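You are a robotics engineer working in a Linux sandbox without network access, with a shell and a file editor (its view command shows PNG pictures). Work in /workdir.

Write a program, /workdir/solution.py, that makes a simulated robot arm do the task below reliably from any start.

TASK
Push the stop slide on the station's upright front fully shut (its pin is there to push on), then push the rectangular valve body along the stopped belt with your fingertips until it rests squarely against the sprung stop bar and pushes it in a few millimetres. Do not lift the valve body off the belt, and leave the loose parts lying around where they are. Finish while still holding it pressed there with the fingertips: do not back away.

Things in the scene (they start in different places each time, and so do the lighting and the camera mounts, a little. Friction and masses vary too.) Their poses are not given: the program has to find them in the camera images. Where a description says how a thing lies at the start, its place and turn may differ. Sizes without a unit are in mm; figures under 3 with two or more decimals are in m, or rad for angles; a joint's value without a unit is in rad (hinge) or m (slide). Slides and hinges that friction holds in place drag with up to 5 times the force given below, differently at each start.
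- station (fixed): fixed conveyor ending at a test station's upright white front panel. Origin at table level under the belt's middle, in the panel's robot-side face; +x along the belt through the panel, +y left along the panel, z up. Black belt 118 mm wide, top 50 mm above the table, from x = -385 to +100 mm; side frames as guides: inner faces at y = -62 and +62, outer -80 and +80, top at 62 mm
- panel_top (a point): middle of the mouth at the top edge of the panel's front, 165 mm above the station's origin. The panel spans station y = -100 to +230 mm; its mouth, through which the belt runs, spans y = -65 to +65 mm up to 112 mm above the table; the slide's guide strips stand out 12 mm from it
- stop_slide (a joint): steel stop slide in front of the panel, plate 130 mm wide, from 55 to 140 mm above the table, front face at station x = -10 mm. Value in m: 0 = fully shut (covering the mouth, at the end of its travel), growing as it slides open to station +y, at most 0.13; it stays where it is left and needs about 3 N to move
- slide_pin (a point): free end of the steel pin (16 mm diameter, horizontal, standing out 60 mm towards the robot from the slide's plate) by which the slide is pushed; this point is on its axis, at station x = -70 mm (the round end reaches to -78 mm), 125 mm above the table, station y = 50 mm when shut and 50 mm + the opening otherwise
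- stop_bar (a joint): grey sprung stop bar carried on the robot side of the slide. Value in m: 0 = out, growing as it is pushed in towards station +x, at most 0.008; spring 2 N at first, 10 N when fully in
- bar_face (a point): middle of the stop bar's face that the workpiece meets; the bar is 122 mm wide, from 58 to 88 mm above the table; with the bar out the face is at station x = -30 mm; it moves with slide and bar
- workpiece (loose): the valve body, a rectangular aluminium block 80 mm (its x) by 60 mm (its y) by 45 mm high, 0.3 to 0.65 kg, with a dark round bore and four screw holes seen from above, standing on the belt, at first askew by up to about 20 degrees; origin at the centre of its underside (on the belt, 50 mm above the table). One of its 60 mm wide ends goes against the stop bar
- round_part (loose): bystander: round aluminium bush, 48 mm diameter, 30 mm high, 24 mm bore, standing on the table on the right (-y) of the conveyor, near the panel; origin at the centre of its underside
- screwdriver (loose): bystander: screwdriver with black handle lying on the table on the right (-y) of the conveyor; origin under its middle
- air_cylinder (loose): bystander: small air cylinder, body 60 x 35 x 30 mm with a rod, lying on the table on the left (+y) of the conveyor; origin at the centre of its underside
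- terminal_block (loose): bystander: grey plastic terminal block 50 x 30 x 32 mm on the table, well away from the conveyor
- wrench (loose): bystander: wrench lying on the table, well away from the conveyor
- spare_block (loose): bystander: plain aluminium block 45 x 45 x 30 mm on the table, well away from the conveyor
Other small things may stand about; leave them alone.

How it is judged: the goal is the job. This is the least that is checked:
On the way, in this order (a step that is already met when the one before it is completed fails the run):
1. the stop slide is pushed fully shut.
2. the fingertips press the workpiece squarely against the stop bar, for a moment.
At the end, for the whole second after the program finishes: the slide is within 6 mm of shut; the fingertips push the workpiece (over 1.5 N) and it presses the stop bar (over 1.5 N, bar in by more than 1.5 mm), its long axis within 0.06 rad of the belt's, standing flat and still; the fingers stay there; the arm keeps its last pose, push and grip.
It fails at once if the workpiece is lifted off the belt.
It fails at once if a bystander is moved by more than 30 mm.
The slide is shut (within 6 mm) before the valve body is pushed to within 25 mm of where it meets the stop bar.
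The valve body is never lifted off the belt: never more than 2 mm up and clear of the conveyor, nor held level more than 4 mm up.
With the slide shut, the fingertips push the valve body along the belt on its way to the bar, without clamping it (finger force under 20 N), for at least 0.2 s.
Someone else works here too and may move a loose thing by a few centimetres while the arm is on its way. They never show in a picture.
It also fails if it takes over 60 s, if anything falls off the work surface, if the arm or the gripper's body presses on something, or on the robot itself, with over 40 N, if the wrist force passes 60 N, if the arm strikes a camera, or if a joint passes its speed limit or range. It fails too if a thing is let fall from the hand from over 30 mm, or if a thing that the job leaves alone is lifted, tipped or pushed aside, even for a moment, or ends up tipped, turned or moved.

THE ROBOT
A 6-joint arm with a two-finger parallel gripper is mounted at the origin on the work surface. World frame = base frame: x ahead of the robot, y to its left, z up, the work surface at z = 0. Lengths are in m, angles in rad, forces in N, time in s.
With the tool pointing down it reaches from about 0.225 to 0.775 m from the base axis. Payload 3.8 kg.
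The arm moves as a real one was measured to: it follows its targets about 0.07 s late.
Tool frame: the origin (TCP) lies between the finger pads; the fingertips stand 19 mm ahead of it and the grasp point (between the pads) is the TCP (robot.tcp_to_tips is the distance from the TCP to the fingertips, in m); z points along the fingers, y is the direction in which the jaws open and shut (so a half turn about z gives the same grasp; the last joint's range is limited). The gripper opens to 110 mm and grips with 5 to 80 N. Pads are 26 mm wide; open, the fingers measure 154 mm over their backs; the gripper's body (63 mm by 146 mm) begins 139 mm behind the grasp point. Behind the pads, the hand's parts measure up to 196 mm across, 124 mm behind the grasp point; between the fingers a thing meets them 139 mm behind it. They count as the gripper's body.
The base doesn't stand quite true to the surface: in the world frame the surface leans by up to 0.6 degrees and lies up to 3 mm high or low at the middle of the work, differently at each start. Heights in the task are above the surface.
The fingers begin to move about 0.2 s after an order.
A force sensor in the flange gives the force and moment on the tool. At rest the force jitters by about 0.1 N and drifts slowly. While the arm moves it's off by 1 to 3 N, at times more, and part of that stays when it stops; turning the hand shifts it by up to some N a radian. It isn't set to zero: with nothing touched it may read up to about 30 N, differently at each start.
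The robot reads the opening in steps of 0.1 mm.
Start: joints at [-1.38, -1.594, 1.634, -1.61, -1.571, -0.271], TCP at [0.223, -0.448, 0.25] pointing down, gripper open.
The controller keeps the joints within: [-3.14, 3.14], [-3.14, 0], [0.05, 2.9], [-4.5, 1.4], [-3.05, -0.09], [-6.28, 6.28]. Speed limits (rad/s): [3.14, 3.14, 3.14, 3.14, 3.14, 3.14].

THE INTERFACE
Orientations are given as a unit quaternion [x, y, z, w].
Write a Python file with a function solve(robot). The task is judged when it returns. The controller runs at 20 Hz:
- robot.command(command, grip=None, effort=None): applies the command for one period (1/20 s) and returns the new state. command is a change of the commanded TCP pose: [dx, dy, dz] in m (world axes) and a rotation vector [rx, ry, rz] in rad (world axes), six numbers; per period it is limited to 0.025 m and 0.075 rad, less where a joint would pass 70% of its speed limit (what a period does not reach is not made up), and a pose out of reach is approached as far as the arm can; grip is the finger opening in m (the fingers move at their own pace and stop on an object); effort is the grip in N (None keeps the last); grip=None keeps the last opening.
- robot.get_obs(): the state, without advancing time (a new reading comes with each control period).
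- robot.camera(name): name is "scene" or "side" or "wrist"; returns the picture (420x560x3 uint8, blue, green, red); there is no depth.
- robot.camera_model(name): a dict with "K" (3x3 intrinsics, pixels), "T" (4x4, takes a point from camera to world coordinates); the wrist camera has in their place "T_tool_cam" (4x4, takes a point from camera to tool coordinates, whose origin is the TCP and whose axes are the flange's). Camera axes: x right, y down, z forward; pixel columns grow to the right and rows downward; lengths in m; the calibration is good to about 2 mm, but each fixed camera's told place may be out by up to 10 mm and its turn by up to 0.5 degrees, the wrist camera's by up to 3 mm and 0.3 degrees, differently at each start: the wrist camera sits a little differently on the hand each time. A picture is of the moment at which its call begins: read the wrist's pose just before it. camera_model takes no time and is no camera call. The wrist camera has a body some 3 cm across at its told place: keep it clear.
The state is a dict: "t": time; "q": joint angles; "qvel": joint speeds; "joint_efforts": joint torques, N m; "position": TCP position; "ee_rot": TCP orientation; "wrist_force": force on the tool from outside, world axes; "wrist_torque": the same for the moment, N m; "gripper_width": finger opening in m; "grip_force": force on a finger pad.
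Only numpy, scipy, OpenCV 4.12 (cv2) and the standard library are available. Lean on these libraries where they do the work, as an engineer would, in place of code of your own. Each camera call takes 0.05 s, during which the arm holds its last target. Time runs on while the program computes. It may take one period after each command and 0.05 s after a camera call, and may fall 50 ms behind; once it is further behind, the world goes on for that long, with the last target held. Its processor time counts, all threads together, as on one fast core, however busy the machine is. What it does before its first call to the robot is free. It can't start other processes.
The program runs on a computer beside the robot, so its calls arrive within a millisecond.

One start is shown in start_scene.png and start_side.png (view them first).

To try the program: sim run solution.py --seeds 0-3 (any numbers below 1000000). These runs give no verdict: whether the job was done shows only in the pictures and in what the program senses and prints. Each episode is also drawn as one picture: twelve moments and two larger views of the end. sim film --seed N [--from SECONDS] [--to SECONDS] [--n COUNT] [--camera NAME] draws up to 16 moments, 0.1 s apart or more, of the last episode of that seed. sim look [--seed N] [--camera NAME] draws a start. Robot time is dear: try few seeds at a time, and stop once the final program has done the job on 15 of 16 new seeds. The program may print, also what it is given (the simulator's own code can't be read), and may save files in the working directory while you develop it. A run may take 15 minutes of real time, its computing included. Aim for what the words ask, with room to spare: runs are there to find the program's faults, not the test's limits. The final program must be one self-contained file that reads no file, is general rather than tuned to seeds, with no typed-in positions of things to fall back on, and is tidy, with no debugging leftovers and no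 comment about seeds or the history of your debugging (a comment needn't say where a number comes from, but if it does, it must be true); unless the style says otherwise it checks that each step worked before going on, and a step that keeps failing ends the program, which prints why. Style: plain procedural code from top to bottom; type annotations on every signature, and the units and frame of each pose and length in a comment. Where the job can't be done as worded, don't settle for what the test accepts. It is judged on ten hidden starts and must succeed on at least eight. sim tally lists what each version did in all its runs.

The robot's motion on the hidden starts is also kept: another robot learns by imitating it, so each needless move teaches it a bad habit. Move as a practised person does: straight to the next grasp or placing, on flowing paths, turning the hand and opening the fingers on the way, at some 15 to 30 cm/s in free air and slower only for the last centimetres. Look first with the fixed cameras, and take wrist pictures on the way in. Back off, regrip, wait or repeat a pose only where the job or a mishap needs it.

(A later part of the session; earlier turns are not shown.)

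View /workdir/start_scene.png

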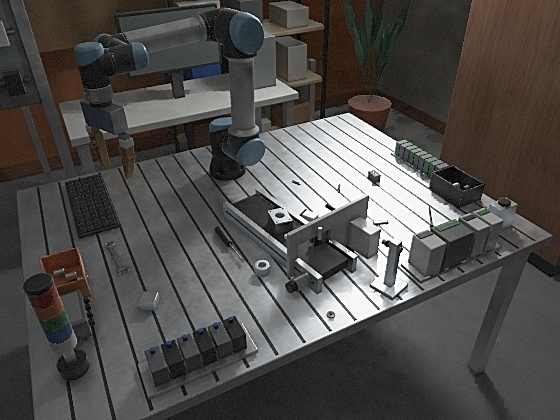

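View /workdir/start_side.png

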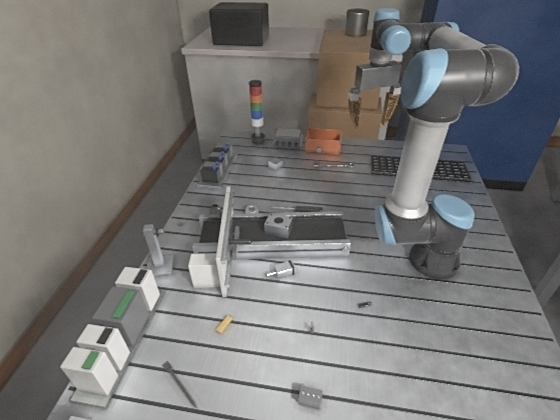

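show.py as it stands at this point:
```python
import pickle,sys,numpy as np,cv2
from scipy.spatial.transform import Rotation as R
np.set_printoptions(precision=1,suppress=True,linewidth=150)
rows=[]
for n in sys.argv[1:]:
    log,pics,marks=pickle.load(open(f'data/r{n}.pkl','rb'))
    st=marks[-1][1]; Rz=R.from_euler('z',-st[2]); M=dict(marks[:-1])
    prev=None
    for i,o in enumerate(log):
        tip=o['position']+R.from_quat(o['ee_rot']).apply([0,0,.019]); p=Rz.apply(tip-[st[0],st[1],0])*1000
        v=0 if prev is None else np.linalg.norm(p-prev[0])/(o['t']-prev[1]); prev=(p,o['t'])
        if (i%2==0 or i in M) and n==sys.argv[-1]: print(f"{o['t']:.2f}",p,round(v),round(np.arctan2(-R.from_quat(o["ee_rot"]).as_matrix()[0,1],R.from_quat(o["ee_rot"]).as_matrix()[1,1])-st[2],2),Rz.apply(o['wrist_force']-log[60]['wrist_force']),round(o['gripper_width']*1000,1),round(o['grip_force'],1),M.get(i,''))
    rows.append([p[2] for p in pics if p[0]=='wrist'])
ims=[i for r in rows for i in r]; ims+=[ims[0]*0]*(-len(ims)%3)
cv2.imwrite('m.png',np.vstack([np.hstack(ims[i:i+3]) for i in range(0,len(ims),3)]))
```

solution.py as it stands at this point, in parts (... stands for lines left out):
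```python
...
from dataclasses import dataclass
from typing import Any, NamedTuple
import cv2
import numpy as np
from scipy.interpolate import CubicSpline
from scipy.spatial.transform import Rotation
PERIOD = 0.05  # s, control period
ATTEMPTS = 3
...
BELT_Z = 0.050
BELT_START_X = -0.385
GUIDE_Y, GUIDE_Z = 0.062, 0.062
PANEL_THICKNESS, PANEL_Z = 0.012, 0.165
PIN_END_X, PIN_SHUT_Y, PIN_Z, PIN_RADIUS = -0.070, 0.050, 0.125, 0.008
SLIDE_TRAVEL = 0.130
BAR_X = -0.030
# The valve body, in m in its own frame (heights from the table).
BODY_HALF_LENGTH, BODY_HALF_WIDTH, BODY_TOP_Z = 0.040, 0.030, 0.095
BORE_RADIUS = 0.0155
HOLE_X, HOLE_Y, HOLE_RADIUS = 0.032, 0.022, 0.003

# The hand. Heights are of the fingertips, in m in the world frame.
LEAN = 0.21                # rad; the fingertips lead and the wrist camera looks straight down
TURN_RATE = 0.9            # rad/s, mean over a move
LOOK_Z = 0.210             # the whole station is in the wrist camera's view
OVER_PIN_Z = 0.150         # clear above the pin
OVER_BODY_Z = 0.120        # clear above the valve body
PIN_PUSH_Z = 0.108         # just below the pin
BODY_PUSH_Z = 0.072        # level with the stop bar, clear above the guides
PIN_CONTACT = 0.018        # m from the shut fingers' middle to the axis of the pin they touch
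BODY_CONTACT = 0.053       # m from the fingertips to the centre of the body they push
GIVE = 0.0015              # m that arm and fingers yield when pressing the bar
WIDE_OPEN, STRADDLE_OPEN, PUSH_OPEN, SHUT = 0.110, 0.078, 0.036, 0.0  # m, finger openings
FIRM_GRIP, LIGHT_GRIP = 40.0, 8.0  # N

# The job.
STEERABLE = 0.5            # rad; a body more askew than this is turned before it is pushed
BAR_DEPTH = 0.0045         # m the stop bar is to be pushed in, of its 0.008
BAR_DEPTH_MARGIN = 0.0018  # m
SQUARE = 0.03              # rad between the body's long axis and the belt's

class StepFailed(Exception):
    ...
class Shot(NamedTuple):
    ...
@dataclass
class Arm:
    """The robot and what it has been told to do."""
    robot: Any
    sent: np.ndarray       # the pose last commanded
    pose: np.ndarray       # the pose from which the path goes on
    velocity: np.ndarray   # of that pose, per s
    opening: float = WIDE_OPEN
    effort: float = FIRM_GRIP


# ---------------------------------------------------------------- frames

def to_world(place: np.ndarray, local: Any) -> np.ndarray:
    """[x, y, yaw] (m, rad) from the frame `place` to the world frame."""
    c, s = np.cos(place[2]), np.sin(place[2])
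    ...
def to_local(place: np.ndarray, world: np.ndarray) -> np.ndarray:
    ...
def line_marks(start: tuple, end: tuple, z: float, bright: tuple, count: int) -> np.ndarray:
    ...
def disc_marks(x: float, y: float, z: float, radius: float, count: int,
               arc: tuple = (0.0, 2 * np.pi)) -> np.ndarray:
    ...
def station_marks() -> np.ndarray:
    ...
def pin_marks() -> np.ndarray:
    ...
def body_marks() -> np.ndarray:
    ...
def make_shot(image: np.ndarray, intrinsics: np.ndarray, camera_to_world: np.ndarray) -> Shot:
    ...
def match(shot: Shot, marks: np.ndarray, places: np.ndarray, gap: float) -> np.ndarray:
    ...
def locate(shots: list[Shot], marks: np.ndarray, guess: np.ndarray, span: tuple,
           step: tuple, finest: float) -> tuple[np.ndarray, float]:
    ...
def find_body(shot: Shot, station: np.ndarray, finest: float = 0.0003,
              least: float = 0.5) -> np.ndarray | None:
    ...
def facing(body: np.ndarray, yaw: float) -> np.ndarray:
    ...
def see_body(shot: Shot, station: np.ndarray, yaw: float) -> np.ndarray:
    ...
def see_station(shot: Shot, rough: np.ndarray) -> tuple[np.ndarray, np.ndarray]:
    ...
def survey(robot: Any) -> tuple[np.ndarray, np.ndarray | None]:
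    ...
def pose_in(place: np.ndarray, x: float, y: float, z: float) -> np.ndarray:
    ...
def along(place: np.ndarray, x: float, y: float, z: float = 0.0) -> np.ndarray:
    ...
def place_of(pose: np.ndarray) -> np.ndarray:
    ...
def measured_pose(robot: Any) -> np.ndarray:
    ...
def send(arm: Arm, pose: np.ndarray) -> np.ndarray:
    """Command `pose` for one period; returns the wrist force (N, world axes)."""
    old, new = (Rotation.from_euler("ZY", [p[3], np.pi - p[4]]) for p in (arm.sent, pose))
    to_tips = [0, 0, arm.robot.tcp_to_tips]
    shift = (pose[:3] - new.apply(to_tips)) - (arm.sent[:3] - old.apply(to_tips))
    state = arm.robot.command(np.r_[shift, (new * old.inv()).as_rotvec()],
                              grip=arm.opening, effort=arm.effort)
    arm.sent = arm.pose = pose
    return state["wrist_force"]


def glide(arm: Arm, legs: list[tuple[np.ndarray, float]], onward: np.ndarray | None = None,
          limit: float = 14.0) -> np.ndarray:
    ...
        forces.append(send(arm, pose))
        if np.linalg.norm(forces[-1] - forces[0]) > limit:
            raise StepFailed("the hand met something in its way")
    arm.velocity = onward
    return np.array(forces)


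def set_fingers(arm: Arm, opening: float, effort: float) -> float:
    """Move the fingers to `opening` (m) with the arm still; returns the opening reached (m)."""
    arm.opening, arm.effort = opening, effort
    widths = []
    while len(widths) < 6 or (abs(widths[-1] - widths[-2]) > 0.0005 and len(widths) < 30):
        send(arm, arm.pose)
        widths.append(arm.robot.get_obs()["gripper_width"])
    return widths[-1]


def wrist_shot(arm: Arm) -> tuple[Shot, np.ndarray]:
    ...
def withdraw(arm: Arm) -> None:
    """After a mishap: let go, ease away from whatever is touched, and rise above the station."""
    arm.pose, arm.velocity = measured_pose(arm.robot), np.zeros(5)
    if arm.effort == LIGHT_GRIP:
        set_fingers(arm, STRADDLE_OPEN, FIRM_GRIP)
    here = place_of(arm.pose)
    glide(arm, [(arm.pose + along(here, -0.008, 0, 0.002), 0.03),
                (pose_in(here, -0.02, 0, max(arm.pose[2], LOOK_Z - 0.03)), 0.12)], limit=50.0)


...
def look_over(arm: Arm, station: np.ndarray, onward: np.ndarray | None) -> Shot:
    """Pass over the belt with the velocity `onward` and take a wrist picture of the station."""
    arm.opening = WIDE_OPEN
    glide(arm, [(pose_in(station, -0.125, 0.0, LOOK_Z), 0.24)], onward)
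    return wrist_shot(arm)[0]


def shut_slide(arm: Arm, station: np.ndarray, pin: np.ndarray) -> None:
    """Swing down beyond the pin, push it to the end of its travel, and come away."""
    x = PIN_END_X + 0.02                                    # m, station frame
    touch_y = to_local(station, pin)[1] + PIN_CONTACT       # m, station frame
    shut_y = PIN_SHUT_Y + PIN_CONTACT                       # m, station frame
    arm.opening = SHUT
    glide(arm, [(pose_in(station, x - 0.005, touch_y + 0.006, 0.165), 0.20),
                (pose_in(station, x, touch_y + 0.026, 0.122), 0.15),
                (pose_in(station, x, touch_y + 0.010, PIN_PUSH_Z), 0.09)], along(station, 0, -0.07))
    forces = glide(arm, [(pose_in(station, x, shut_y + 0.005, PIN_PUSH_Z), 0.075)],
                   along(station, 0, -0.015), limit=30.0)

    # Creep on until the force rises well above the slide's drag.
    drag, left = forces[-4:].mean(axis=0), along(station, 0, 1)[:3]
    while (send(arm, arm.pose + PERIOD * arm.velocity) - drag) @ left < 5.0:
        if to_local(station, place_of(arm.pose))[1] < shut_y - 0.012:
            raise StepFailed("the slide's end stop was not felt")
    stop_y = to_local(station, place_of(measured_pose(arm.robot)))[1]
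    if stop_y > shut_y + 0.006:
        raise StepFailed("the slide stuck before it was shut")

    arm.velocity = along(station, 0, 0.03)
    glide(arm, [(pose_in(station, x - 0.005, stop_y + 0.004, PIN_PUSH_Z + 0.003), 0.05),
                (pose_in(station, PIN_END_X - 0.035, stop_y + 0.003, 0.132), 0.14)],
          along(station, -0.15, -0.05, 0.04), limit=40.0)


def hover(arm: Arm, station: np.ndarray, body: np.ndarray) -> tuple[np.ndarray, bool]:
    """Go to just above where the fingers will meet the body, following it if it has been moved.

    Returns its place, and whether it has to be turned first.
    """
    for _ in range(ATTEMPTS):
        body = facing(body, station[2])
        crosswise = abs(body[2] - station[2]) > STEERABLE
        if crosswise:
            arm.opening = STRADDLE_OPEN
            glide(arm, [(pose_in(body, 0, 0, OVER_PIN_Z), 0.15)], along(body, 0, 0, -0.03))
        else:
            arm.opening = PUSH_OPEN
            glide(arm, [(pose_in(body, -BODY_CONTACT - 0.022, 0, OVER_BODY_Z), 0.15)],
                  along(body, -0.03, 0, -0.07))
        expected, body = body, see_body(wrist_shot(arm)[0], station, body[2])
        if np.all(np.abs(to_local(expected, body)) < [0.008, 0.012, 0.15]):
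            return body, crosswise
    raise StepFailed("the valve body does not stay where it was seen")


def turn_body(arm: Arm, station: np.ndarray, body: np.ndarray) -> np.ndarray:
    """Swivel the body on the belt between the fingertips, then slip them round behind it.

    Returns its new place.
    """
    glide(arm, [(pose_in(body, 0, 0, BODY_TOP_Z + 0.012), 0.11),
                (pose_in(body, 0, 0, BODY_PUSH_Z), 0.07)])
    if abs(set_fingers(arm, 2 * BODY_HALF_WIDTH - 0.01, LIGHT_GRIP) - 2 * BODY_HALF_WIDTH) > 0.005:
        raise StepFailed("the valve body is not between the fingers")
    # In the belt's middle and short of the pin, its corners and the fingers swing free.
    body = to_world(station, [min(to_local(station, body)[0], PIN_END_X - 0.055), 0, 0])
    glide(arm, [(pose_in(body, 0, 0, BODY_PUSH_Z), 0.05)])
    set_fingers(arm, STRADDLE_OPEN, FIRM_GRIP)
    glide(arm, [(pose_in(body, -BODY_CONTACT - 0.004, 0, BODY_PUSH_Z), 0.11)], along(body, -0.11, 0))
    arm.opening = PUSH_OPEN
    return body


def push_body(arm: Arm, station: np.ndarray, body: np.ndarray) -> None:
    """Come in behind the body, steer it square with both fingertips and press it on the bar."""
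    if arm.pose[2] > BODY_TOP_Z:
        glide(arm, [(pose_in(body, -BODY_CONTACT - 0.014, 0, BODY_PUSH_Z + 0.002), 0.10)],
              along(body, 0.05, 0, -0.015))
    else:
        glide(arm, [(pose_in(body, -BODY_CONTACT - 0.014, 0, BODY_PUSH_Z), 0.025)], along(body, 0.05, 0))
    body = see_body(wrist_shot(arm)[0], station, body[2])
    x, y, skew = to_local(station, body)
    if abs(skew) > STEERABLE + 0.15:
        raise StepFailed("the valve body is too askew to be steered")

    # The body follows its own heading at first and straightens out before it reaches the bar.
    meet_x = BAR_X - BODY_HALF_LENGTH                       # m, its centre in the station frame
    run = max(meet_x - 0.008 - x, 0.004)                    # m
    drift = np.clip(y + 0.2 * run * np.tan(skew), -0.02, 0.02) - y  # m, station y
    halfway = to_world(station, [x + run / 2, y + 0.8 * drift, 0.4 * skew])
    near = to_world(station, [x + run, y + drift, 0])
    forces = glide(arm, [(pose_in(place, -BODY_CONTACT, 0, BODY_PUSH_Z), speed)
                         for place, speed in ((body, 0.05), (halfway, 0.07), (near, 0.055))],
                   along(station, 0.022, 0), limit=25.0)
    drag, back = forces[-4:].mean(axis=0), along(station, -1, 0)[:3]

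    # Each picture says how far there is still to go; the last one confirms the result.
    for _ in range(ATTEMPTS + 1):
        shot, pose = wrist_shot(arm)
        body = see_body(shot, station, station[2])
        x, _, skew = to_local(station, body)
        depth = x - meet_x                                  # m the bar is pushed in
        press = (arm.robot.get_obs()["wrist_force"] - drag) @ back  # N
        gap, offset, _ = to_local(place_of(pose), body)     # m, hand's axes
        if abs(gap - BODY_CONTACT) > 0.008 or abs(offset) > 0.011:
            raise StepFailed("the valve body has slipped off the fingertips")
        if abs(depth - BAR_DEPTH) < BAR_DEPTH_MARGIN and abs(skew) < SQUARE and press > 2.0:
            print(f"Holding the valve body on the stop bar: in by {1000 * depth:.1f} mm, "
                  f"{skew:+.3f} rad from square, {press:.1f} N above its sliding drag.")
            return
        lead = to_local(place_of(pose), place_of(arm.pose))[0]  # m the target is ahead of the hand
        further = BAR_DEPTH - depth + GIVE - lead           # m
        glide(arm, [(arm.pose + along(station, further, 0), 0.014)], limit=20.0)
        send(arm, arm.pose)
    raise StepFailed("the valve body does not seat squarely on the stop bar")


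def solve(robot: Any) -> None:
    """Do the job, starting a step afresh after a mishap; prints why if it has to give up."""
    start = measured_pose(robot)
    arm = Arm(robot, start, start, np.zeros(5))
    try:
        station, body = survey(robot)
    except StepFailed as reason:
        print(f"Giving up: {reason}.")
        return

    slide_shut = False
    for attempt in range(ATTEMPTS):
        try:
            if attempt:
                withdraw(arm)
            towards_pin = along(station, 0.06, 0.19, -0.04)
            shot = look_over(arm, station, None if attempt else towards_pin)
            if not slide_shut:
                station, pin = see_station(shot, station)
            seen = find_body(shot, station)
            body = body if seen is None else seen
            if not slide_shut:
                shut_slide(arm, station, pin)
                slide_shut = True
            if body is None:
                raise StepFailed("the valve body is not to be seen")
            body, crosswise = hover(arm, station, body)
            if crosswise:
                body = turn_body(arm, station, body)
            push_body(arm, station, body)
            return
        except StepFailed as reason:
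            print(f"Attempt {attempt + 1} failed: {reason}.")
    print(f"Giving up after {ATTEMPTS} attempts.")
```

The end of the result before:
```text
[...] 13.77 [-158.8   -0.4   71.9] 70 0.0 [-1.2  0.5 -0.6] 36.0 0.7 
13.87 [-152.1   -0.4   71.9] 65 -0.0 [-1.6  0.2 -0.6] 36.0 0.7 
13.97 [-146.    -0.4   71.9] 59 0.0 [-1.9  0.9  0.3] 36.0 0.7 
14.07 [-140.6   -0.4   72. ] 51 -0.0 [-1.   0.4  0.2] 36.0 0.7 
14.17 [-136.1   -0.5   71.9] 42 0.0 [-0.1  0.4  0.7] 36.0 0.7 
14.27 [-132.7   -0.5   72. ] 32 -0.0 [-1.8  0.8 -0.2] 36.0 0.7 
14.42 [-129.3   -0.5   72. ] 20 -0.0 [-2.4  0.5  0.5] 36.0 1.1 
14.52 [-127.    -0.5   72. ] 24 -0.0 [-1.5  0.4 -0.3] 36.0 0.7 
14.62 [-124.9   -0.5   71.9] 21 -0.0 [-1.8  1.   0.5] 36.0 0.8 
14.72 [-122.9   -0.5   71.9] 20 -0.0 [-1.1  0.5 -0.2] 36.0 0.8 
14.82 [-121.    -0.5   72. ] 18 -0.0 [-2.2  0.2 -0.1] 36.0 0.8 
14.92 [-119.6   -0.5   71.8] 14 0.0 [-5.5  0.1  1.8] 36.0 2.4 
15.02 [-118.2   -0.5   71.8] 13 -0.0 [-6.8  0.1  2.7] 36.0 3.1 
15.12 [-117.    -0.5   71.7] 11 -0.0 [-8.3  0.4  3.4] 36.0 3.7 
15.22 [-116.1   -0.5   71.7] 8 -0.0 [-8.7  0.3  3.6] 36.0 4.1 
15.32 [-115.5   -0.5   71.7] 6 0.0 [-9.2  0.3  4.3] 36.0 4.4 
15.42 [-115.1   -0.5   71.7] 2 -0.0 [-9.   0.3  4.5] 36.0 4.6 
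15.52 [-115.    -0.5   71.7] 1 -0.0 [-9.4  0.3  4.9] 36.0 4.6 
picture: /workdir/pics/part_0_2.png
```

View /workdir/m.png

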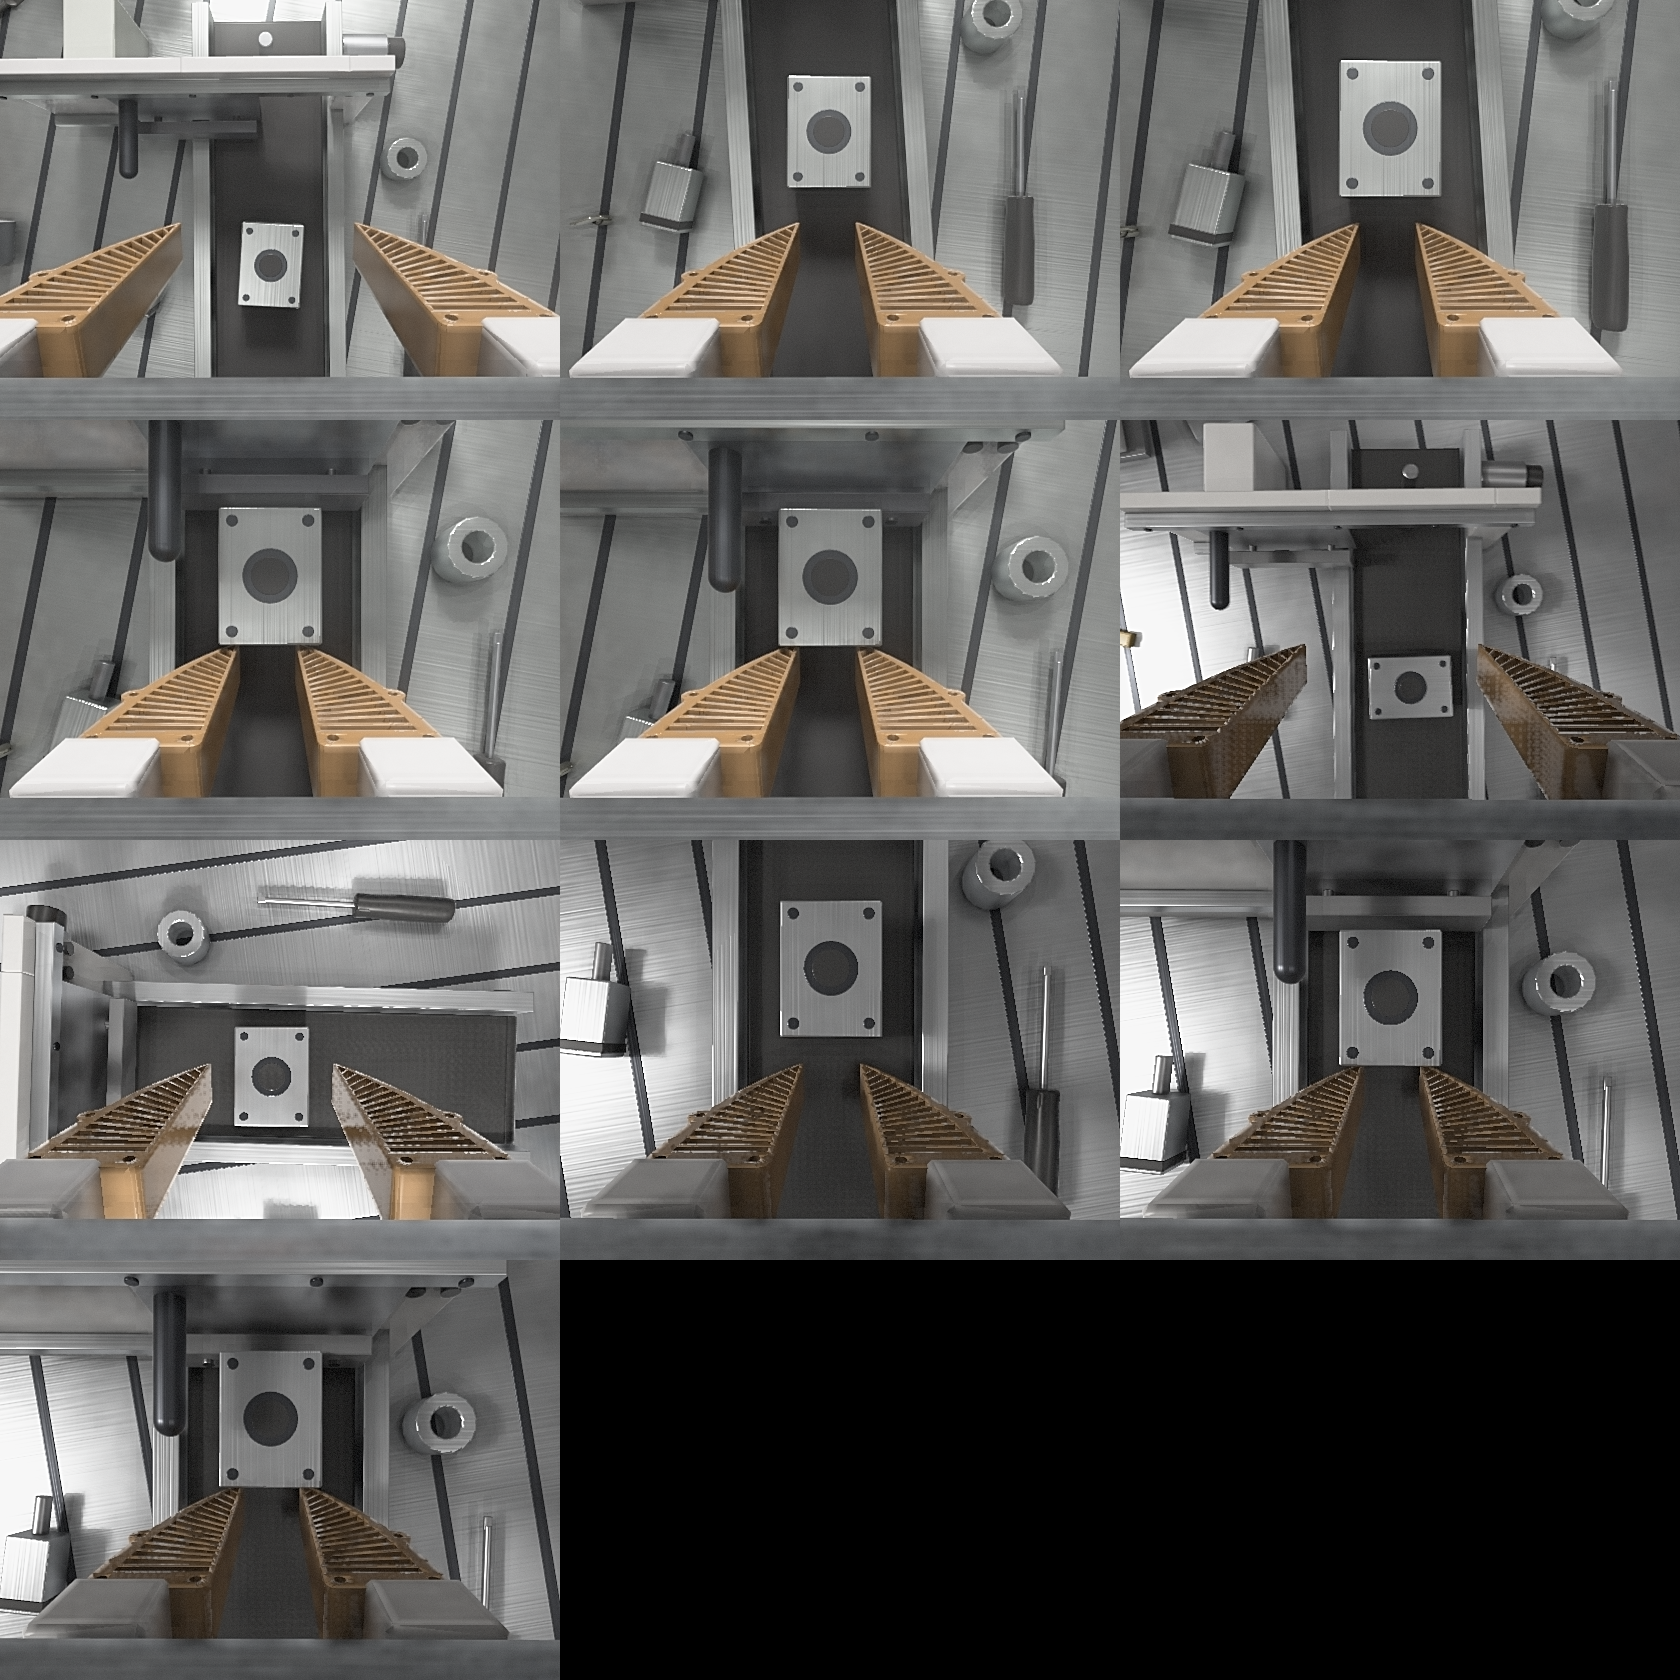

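```bash
cd /workdir; python3 - <<'E'
s=open('solution.py').read()
def rep(a,b):
    global s
    assert a in s,a
    s=s.replace(a,b)
rep('''WIDE_OPEN, STRADDLE_OPEN, PUSH_OPEN, SHUT = 0.110, 0.078, 0.036, 0.0  # m, finger openings
FIRM_GRIP, LIGHT_GRIP = 40.0, 8.0  # N
''','''GRIP_EFFORT = 8.0          # N; light, so that the valve body is never clamped

# Finger openings, in m.
WIDE_OPEN, STRADDLE_OPEN, SWIVEL_OPEN, PUSH_OPEN, SHUT = 0.110, 0.078, 0.050, 0.036, 0.0
''')
rep("    opening: float = WIDE_OPEN\n    effort: float = FIRM_GRIP\n","    opening: float         # m between the fingers\n")
rep("np.zeros(5))\n    try:","np.zeros(5), WIDE_OPEN)\n    try:")
rep("effort=arm.effort","effort=GRIP_EFFORT")
rep("opening: float, effort: float)","opening: float)")
rep("arm.opening, arm.effort = opening, effort","arm.opening = opening")
rep("if arm.effort == LIGHT_GRIP","if arm.opening == SWIVEL_OPEN")
rep("STRADDLE_OPEN, FIRM_GRIP)","STRADDLE_OPEN)")
rep("2 * BODY_HALF_WIDTH - 0.01, LIGHT_GRIP","SWIVEL_OPEN")
rep("@ left < 5.0","@ left < 6.0")
rep('''    arm.opening = PUSH_OPEN
    return body
''','''    arm.opening = PUSH_OPEN
    glide(arm, [(pose_in(body, -BODY_CONTACT - 0.014, 0, BODY_PUSH_Z), 0.025)], along(body, 0.05, 0))
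    return body


def drop_behind(arm: Arm, body: np.ndarray) -> None:
    """Curve down from above to just behind the body's end, already moving towards it."""
    glide(arm, [(pose_in(body, -BODY_CONTACT - 0.014, 0, BODY_PUSH_Z + 0.002), 0.10)],
          along(body, 0.05, 0, -0.015))
''')
a=s.index('    """Come in behind the body'); b=s.index("    body = see_body(wrist_shot(arm)[0], station, body[2])\n    x, y, skew")
s=s[:a]+'    """From just behind the body, steer it square with both fingertips and press it on the bar."""\n'+s[b:]
rep('''                body = turn_body(arm, station, body)
''','''                body = turn_body(arm, station, body)
            else:
                drop_behind(arm, body)
''')
open('solution.py','w').write(s)
E
cat solution.py wrap.py > dev.py; sim run dev.py --seeds 10-17 | grep -v -e drawn -e printed
```

```text
seed 10: ran (11.73 s, 0.08 s of it while the program computed)
  peaks (forces smoothed over 0.04 s; joint_speed as a share of its limit): {'wrist_N': 16.13, 'joint_speed': 0.24}
    Holding the valve body on the stop bar: in by 4.4 mm, +0.004 rad from square, 7.6 N above its sliding drag.
    st(714.0,-40.5,-0.13|0.55) st(711.1,-38.9,-0.13|0.54) body(-148.6,-7.9,0.24|0.28) st(713.1,-52.5,-0.13|0.52) pin(-69.4,130.0,0.00|0.79) body(-150.0,-9.4,0.24|0.77) body(-150.6,-8.4,0.24|0.78) body(-150.4,-8.5,0.24|0.78) body(-80.2,-5.3,0.00|0.77) body(-65.6,-5.5,0.00|0.75)
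    log 6d6dd
seed 11: ran (13.89 s, 0.09 s of it while the program computed)
  peaks (forces smoothed over 0.04 s; joint_speed as a share of its limit): {'wrist_N': 19.18, 'joint_speed': 0.6}
    Holding the valve body on the stop bar: in by 4.7 mm, +0.004 rad from square, 9.1 N above its sliding drag.
    st(608.6,-125.3,-0.18|0.37) st(614.4,-121.2,-0.19|0.57) body(-153.5,-3.9,0.60|0.31) st(600.8,-120.4,-0.17|0.38) pin(-67.4,133.6,0.00|0.56) body(-154.7,0.1,0.62|0.68) body(-154.1,-2.1,0.61|0.78) body(-154.7,-0.6,0.00|0.76) body(-81.3,-0.5,0.01|0.76) body(-65.3,-0.6,0.00|0.73)
    log 4390e
seed 12: ran (12.46 s, 0.11 s of it while the program computed)
  peaks (forces smoothed over 0.04 s; joint_speed as a share of its limit): {'wrist_N': 13.35, 'joint_speed': 0.29}
    Holding the valve body on the stop bar: in by 4.7 mm, -0.004 rad from square, 7.2 N above its sliding drag.
    st(633.9,158.8,-0.12|0.38) st(630.9,164.9,-0.12|0.67) body(-157.1,-5.8,-0.27|0.57) st(628.8,164.1,-0.12|0.49) pin(-70.9,157.0,0.00|0.72) body(-158.7,-6.1,-0.27|0.79) body(-157.2,-5.6,-0.27|0.79) body(-157.0,-5.7,-0.28|0.79) body(-78.1,-10.6,-0.00|0.79) body(-65.3,-10.6,-0.00|0.78)
    log 16f90
seed 13: ran (12.34 s, 0.09 s of it while the program computed)
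  peaks (forces smoothed over 0.04 s; joint_speed as a share of its limit): {'wrist_N': 20.66, 'joint_speed': 0.23}
    Holding the valve body on the stop bar: in by 4.5 mm, -0.004 rad from square, 7.1 N above its sliding drag.
    st(709.7,47.3,-0.10|0.56) st(706.1,48.9,-0.08|0.68) body(-171.3,8.5,-0.35|0.50) st(710.1,46.4,-0.08|0.49) pin(-70.4,148.8,0.00|0.69) body(-172.3,10.9,-0.35|0.75) body(-171.8,11.9,-0.35|0.75) body(-171.6,11.9,-0.35|0.75) body(-78.8,4.7,-0.00|0.75) body(-65.5,4.7,-0.00|0.74)
    log d9f9d
seed 14: ran (12.02 s, 0.07 s of it while the program computed)
  peaks (forces smoothed over 0.04 s; joint_speed as a share of its limit): {'wrist_N': 23.03, 'joint_speed': 0.22}
    Holding the valve body on the stop bar: in by 4.7 mm, +0.000 rad from square, 8.2 N above its sliding drag.
    st(626.8,50.7,0.15|0.51) st(633.5,47.9,0.15|0.60) body(-143.7,-0.5,0.14|0.40) st(625.9,46.7,0.16|0.47) pin(-69.3,160.4,0.00|0.81) body(-144.3,0.9,0.14|0.73) body(-143.8,1.9,0.14|0.73) body(-143.6,1.7,0.14|0.73) body(-80.3,3.6,0.00|0.73) body(-65.3,3.4,0.00|0.73)
    log ccd95
seed 15: ran (13.38 s, 0.08 s of it while the program computed)
  peaks (forces smoothed over 0.04 s; joint_speed as a share of its limit): {'wrist_N': 11.23, 'joint_speed': 0.24}
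    Holding the valve body on the stop bar: in by 4.5 mm, +0.000 rad from square, 7.8 N above its sliding drag.
    st(637.6,-20.3,-0.18|0.42) st(636.3,-16.9,-0.18|0.61) body(-198.9,-6.4,-0.12|0.41) st(643.7,-22.1,-0.17|0.39) pin(-68.9,152.7,0.00|0.54) body(-201.4,-6.6,-0.11|0.59) body(-202.4,-7.8,-0.11|0.75) body(-200.5,-8.0,-0.11|0.76) body(-79.2,-11.3,-0.00|0.76) body(-65.5,-11.1,0.00|0.75)
    log bf9fd
seed 16: ran (11.77 s, 0.07 s of it while the program computed)
  peaks (forces smoothed over 0.04 s; joint_speed as a share of its limit): {'wrist_N': 22.44, 'joint_speed': 0.22}
    Holding the valve body on the stop bar: in by 4.7 mm, -0.000 rad from square, 6.3 N above its sliding drag.
    st(632.2,-23.1,-0.06|0.39) st(632.3,-42.6,-0.06|0.63) body(-150.1,4.4,-0.08|0.39) st(620.8,-28.9,-0.05|0.46) pin(-71.5,161.7,0.00|0.82) body(-150.2,5.8,-0.10|0.73) body(-147.9,6.9,-0.09|0.76) body(-147.6,6.7,-0.09|0.75) body(-80.3,5.3,0.00|0.74) body(-65.3,5.3,0.00|0.72)
    log dd281
seed 17: ran (11.97 s, 0.07 s of it while the program computed)
  peaks (forces smoothed over 0.04 s; joint_speed as a share of its limit): {'wrist_N': 18.36, 'joint_speed': 0.19}
    Holding the valve body on the stop bar: in by 4.8 mm, +0.000 rad from square, 6.0 N above its sliding drag.
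    st(663.5,-147.5,-0.04|0.60) st(661.4,-152.4,-0.06|0.60) body(-164.4,-2.5,0.08|0.32) st(664.5,-142.3,-0.05|0.50) pin(-71.3,177.1,0.00|0.76) body(-164.8,-3.1,0.08|0.78) body(-163.2,-1.9,0.08|0.78) body(-163.0,-2.1,0.08|0.78) body(-77.2,-0.9,0.00|0.77) body(-65.2,-0.9,0.00|0.76)
    log a76c7
8 run
```

```bash
cd /workdir; python3 show.py 4390e bf9fd >/dev/null; cat > chk.py <<'E'
import pickle,sys,numpy as np
from scipy.spatial.transform import Rotation as R
for n in sys.argv[1:]:
    log,pics,marks=pickle.load(open(f'data/r{n}.pkl','rb'))
    st=marks[-1][1]; Rz=R.from_euler('z',-st[2]); M={m:i for i,m in marks[:-1]}
    P=np.array([Rz.apply(o['position']+R.from_quat(o['ee_rot']).apply([0,0,.019])-[st[0],st[1],0])*1000 for o in log])
    g=np.array([o['grip_force'] for o in log]); F=Rz.apply([o['wrist_force'] for o in log]); qv=np.abs([o['qvel'] for o in log])
    base=np.median(g[-30:-18]); i=len(g)-1
    while g[i]>base+.5: i-=1
    a,b=M['shut_slide'],M['hover']; k=a+np.argmax(g[a:b]); c=a+np.argmax(g[a:b]>1)
    j=M['push_body']
    print(n,f"pin touch y {P[c,1]:.1f} stop y {P[k,1]:.1f} pad {g[k]:.1f} vs {g[k-6]:.1f}| travel after bar touch {P[-1,0]-P[i,0]:.1f} pad {g[-1]:.1f} maxpad {g[b:].max():.1f} Fpush {F[j,0]-F[-1,0]:.1f} | qv {qv.max():.2f} j{qv.max(0).argmax()} at {log[qv.max(1).argmax()]['t']:.1f} minz over body {P[b:j,2][P[b:j,0]>-190].min():.0f}")
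E
python3 chk.py 6d6dd 4390e 16f90 d9f9d ccd95 bf9fd dd281 a76c7
```

View /workdir/m.png

```text
6d6dd pin touch y 147.2 stop y 67.0 pad 8.0 vs 3.4| travel after bar touch 5.9 pad 4.2 maxpad 4.2 Fpush 8.6 | qv 0.74 j5 at 6.8 minz over body 132
4390e pin touch y 150.8 stop y 68.7 pad 9.7 vs 5.4| travel after bar touch 7.0 pad 5.0 maxpad 8.0 Fpush 8.5 | qv 1.88 j5 at 6.1 minz over body 72
16f90 pin touch y 174.3 stop y 69.5 pad 6.9 vs 2.3| travel after bar touch 5.1 pad 3.9 maxpad 3.9 Fpush 6.5 | qv 0.91 j0 at 2.1 minz over body 132
d9f9d pin touch y 169.9 stop y 70.7 pad 10.3 vs 5.8| travel after bar touch 5.5 pad 4.2 maxpad 4.2 Fpush 6.9 | qv 0.71 j0 at 1.8 minz over body 132
ccd95 pin touch y 178.5 stop y 68.7 pad 11.2 vs 6.5| travel after bar touch 6.2 pad 4.9 maxpad 4.9 Fpush 10.0 | qv 0.70 j5 at 7.2 minz over body 132
bf9fd pin touch y 165.9 stop y 60.2 pad 5.9 vs 2.5| travel after bar touch 7.0 pad 4.4 maxpad 4.4 Fpush 7.9 | qv 0.75 j0 at 1.7 minz over body 132
dd281 pin touch y 179.5 stop y 71.0 pad 11.0 vs 6.3| travel after bar touch 4.6 pad 3.9 maxpad 3.9 Fpush 6.7 | qv 0.68 j0 at 1.6 minz over body 132
a76c7 pin touch y 194.5 stop y 69.4 pad 9.1 vs 4.5| travel after bar touch 5.2 pad 3.6 maxpad 3.6 Fpush 6.9 | qv 0.60 j0 at 1.3 minz over body 132
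```

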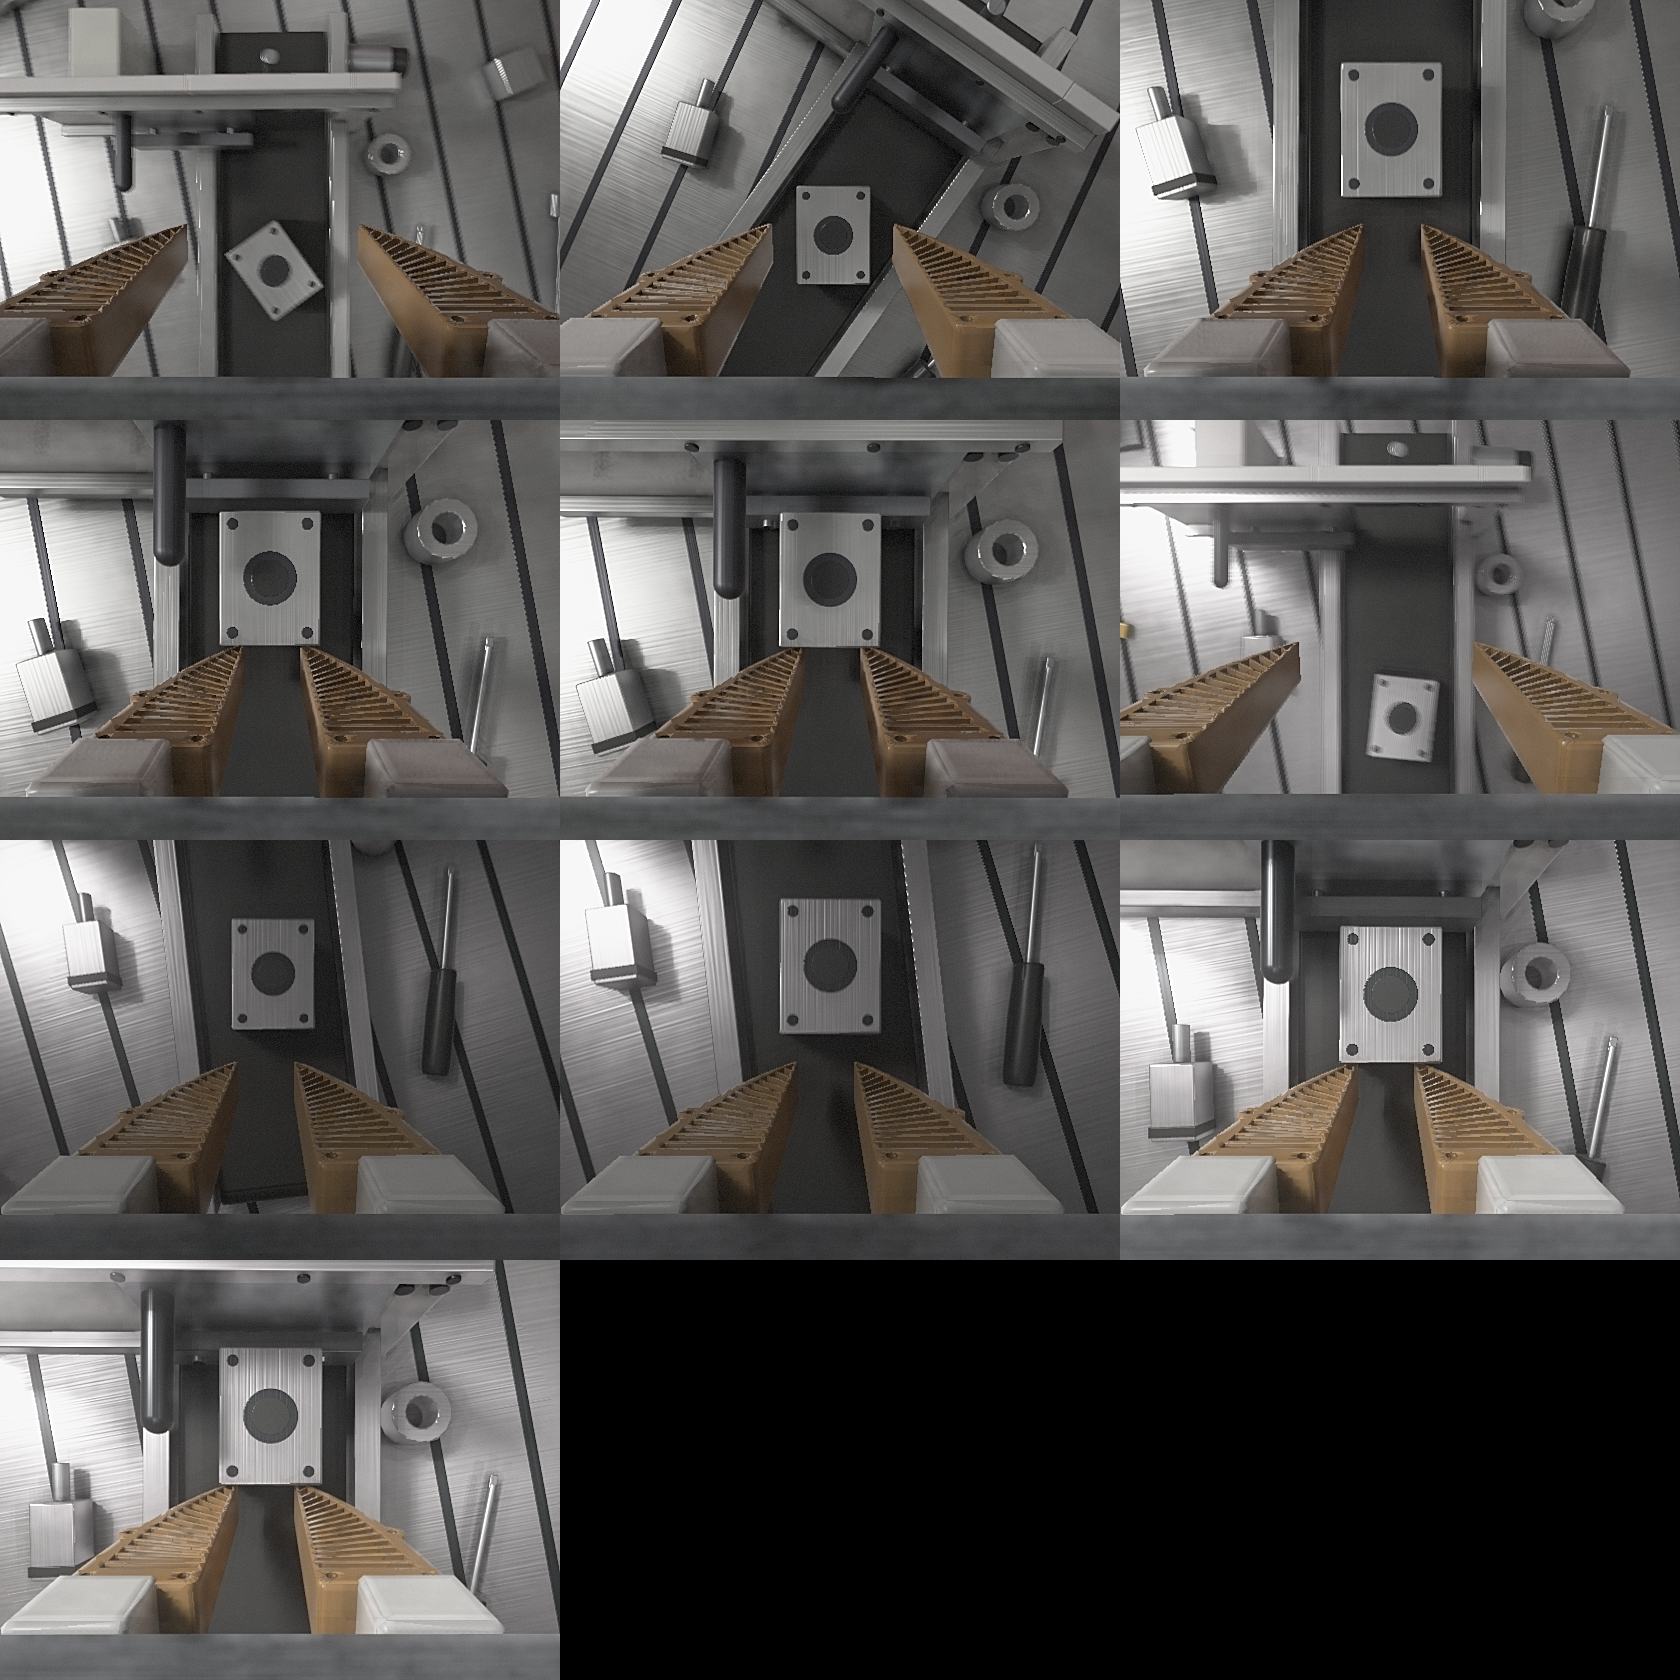

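```bash
cd /workdir; python3 - <<'E'
s=open('solution.py').read()
def rep(a,b):
    global s
    assert a in s,a
    s=s.replace(a,b)
rep("TURN_RATE = 0.9 ","TURN_RATE = 0.8 ")
rep("along(station, 0.06, 0.19, -0.04)","along(station, 0.04, 0.12, -0.025)")
rep("LOOK_Z), 0.24)]","LOOK_Z), 0.225)]")
rep("0.165), 0.20)","0.165), 0.18)")
rep("shut_y + 0.005, PIN_PUSH_Z), 0.075)],\n                   along(station, 0, -0.015), limit=30.0)","shut_y + 0.008, PIN_PUSH_Z), 0.075)],\n                   along(station, 0, -0.018), limit=30.0)")
rep("shut_y - 0.012","shut_y - 0.02")
rep("shut_y + 0.006","shut_y + 0.009")
open('solution.py','w').write(s)
E
cat > inj.py <<'E'

_hover=hover; _push=push_body; _shut=shut_slide; _n={'h':0,'p':0,'s':0}
def hover(arm,station,body):
    _n['h']+=1
    if MODE=='fwd' and _n['h']==1: body=to_world(station,to_local(station,body)+[0.04,0.012,0.2])
    if MODE=='back' and _n['h']==1: body=to_world(station,to_local(station,body)+[-0.04,-0.012,-0.2])
    return _hover(arm,station,body)
def push_body(arm,station,body):
    _n['p']+=1
    r=_push(arm,station,body)
    if MODE=='late' and _n['p']==1: raise StepFailed('injected')
def shut_slide(arm,station,pin):
    _n['s']+=1
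    if MODE=='miss' and _n['s']==1: station=to_world(station,[-0.05,0,0])
    _shut(arm,station,pin)
E
i=20; for m in fwd back late miss; do (cat solution.py; echo "MODE='$m'"; cat inj.py wrap.py) > dev_$m.py; echo == $m; sim run dev_$m.py --seeds $i | grep -v -e printed; i=$((i+1)); done
```

```text
== fwd
seed 20: ran (12.58 s, 0.08 s of it while the program computed)
  peaks (forces smoothed over 0.04 s; joint_speed as a share of its limit): {'wrist_N': 20.44, 'joint_speed': 0.36}
    Holding the valve body on the stop bar: in by 4.7 mm, -0.008 rad from square, 8.0 N above its sliding drag.
    st(626.3,-10.5,0.01|0.61) st(627.5,-8.0,0.02|0.63) body(-185.2,-3.6,-0.32|0.39) st(617.7,-4.4,0.03|0.45) pin(-69.6,138.8,0.00|0.77) body(-186.5,-1.8,-0.35|0.75) body(-185.2,-0.9,-0.34|0.69) body(-184.8,-0.4,-0.34|0.76) body(-184.4,-0.6,-0.34|0.76) body(-78.9,-8.4,-0.00|0.75) body(-65.3,-8.4,-0.01|0.72)
    log 9901f
seed 20 drawn, picture: /workdir/pics/film_24_20.png
1 run
== back
seed 21: ran (12.12 s, 0.07 s of it while the program computed)
  peaks (forces smoothed over 0.04 s; joint_speed as a share of its limit): {'wrist_N': 22.34, 'joint_speed': 0.43}
    Holding the valve body on the stop bar: in by 4.4 mm, -0.004 rad from square, 6.9 N above its sliding drag.
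    st(694.7,16.2,-0.16|0.59) st(693.7,17.7,-0.15|0.61) body(-141.0,11.0,-0.29|0.38) st(707.2,8.0,-0.15|0.51) pin(-70.2,127.6,0.00|0.80) body(-144.7,12.0,-0.28|0.77) body(-143.7,13.0,-0.28|0.77) body(-143.8,12.7,-0.27|0.76) body(-143.6,12.7,-0.28|0.76) body(-77.7,8.9,-0.00|0.76) body(-65.6,8.8,-0.00|0.74)
    log 83595
seed 21 drawn, picture: /workdir/pics/film_25_21.png
1 run
== late
seed 22: ran (14.13 s, 0.08 s of it while the program computed)
  peaks (forces smoothed over 0.04 s; joint_speed as a share of its limit): {'wrist_N': 17.28, 'joint_speed': 0.23}
    Holding the valve body on the stop bar: in by 4.4 mm, -0.004 rad from square, 6.8 N above its sliding drag.
    Attempt 1 failed: injected.
    Holding the valve body on the stop bar: in by 5.0 mm, -0.004 rad from square, 7.3 N above its sliding drag.
    st(659.1,-148.5,0.07|0.55) st(660.0,-151.6,0.07|0.54) body(-121.1,0.5,-0.35|0.29) st(663.8,-155.3,0.08|0.49) pin(-69.1,139.2,0.00|0.76) body(-122.0,1.4,-0.32|0.77) body(-122.4,2.5,-0.31|0.77) body(-122.3,2.3,-0.31|0.78) body(-79.5,-0.8,0.00|0.77) body(-65.6,-0.6,-0.00|0.76) body(-70.6,-0.5,0.00|0.76) body(-70.6,-0.3,0.00|0.77) body(-70.8,-0.3,0.00|0.77) body(-69.1,-0.5,0.00|0.76) body(-65.0,-0.5,-0.00|0.76)
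    log 9515c
seed 22 drawn, picture: /workdir/pics/film_26_22.png
1 run
== miss
seed 23: ran (18.73 s, 0.08 s of it while the program computed)
  peaks (forces smoothed over 0.04 s; joint_speed as a share of its limit): {'wrist_N': 21.06, 'joint_speed': 0.22}
    Attempt 1 failed: the slide's end stop was not felt.
    Holding the valve body on the stop bar: in by 4.5 mm, -0.008 rad from square, 8.0 N above its sliding drag.
    st(697.0,19.4,-0.14|0.55) st(698.0,13.0,-0.15|0.61) body(-140.6,7.6,-0.21|0.43) st(699.9,14.0,-0.14|0.48) pin(-71.3,174.8,0.00|0.76) body(-143.8,8.8,-0.20|0.78) st(699.9,14.5,-0.14|0.34) pin(-70.4,174.6,0.00|0.76) body(-144.7,9.2,-0.20|0.57) body(-142.4,10.1,-0.21|0.77) body(-141.9,10.2,-0.20|0.76) body(-79.7,7.2,-0.00|0.74) body(-65.5,7.3,-0.01|0.71)
    log aca53
seed 23 drawn, picture: /workdir/pics/film_27_23.png
1 run
```

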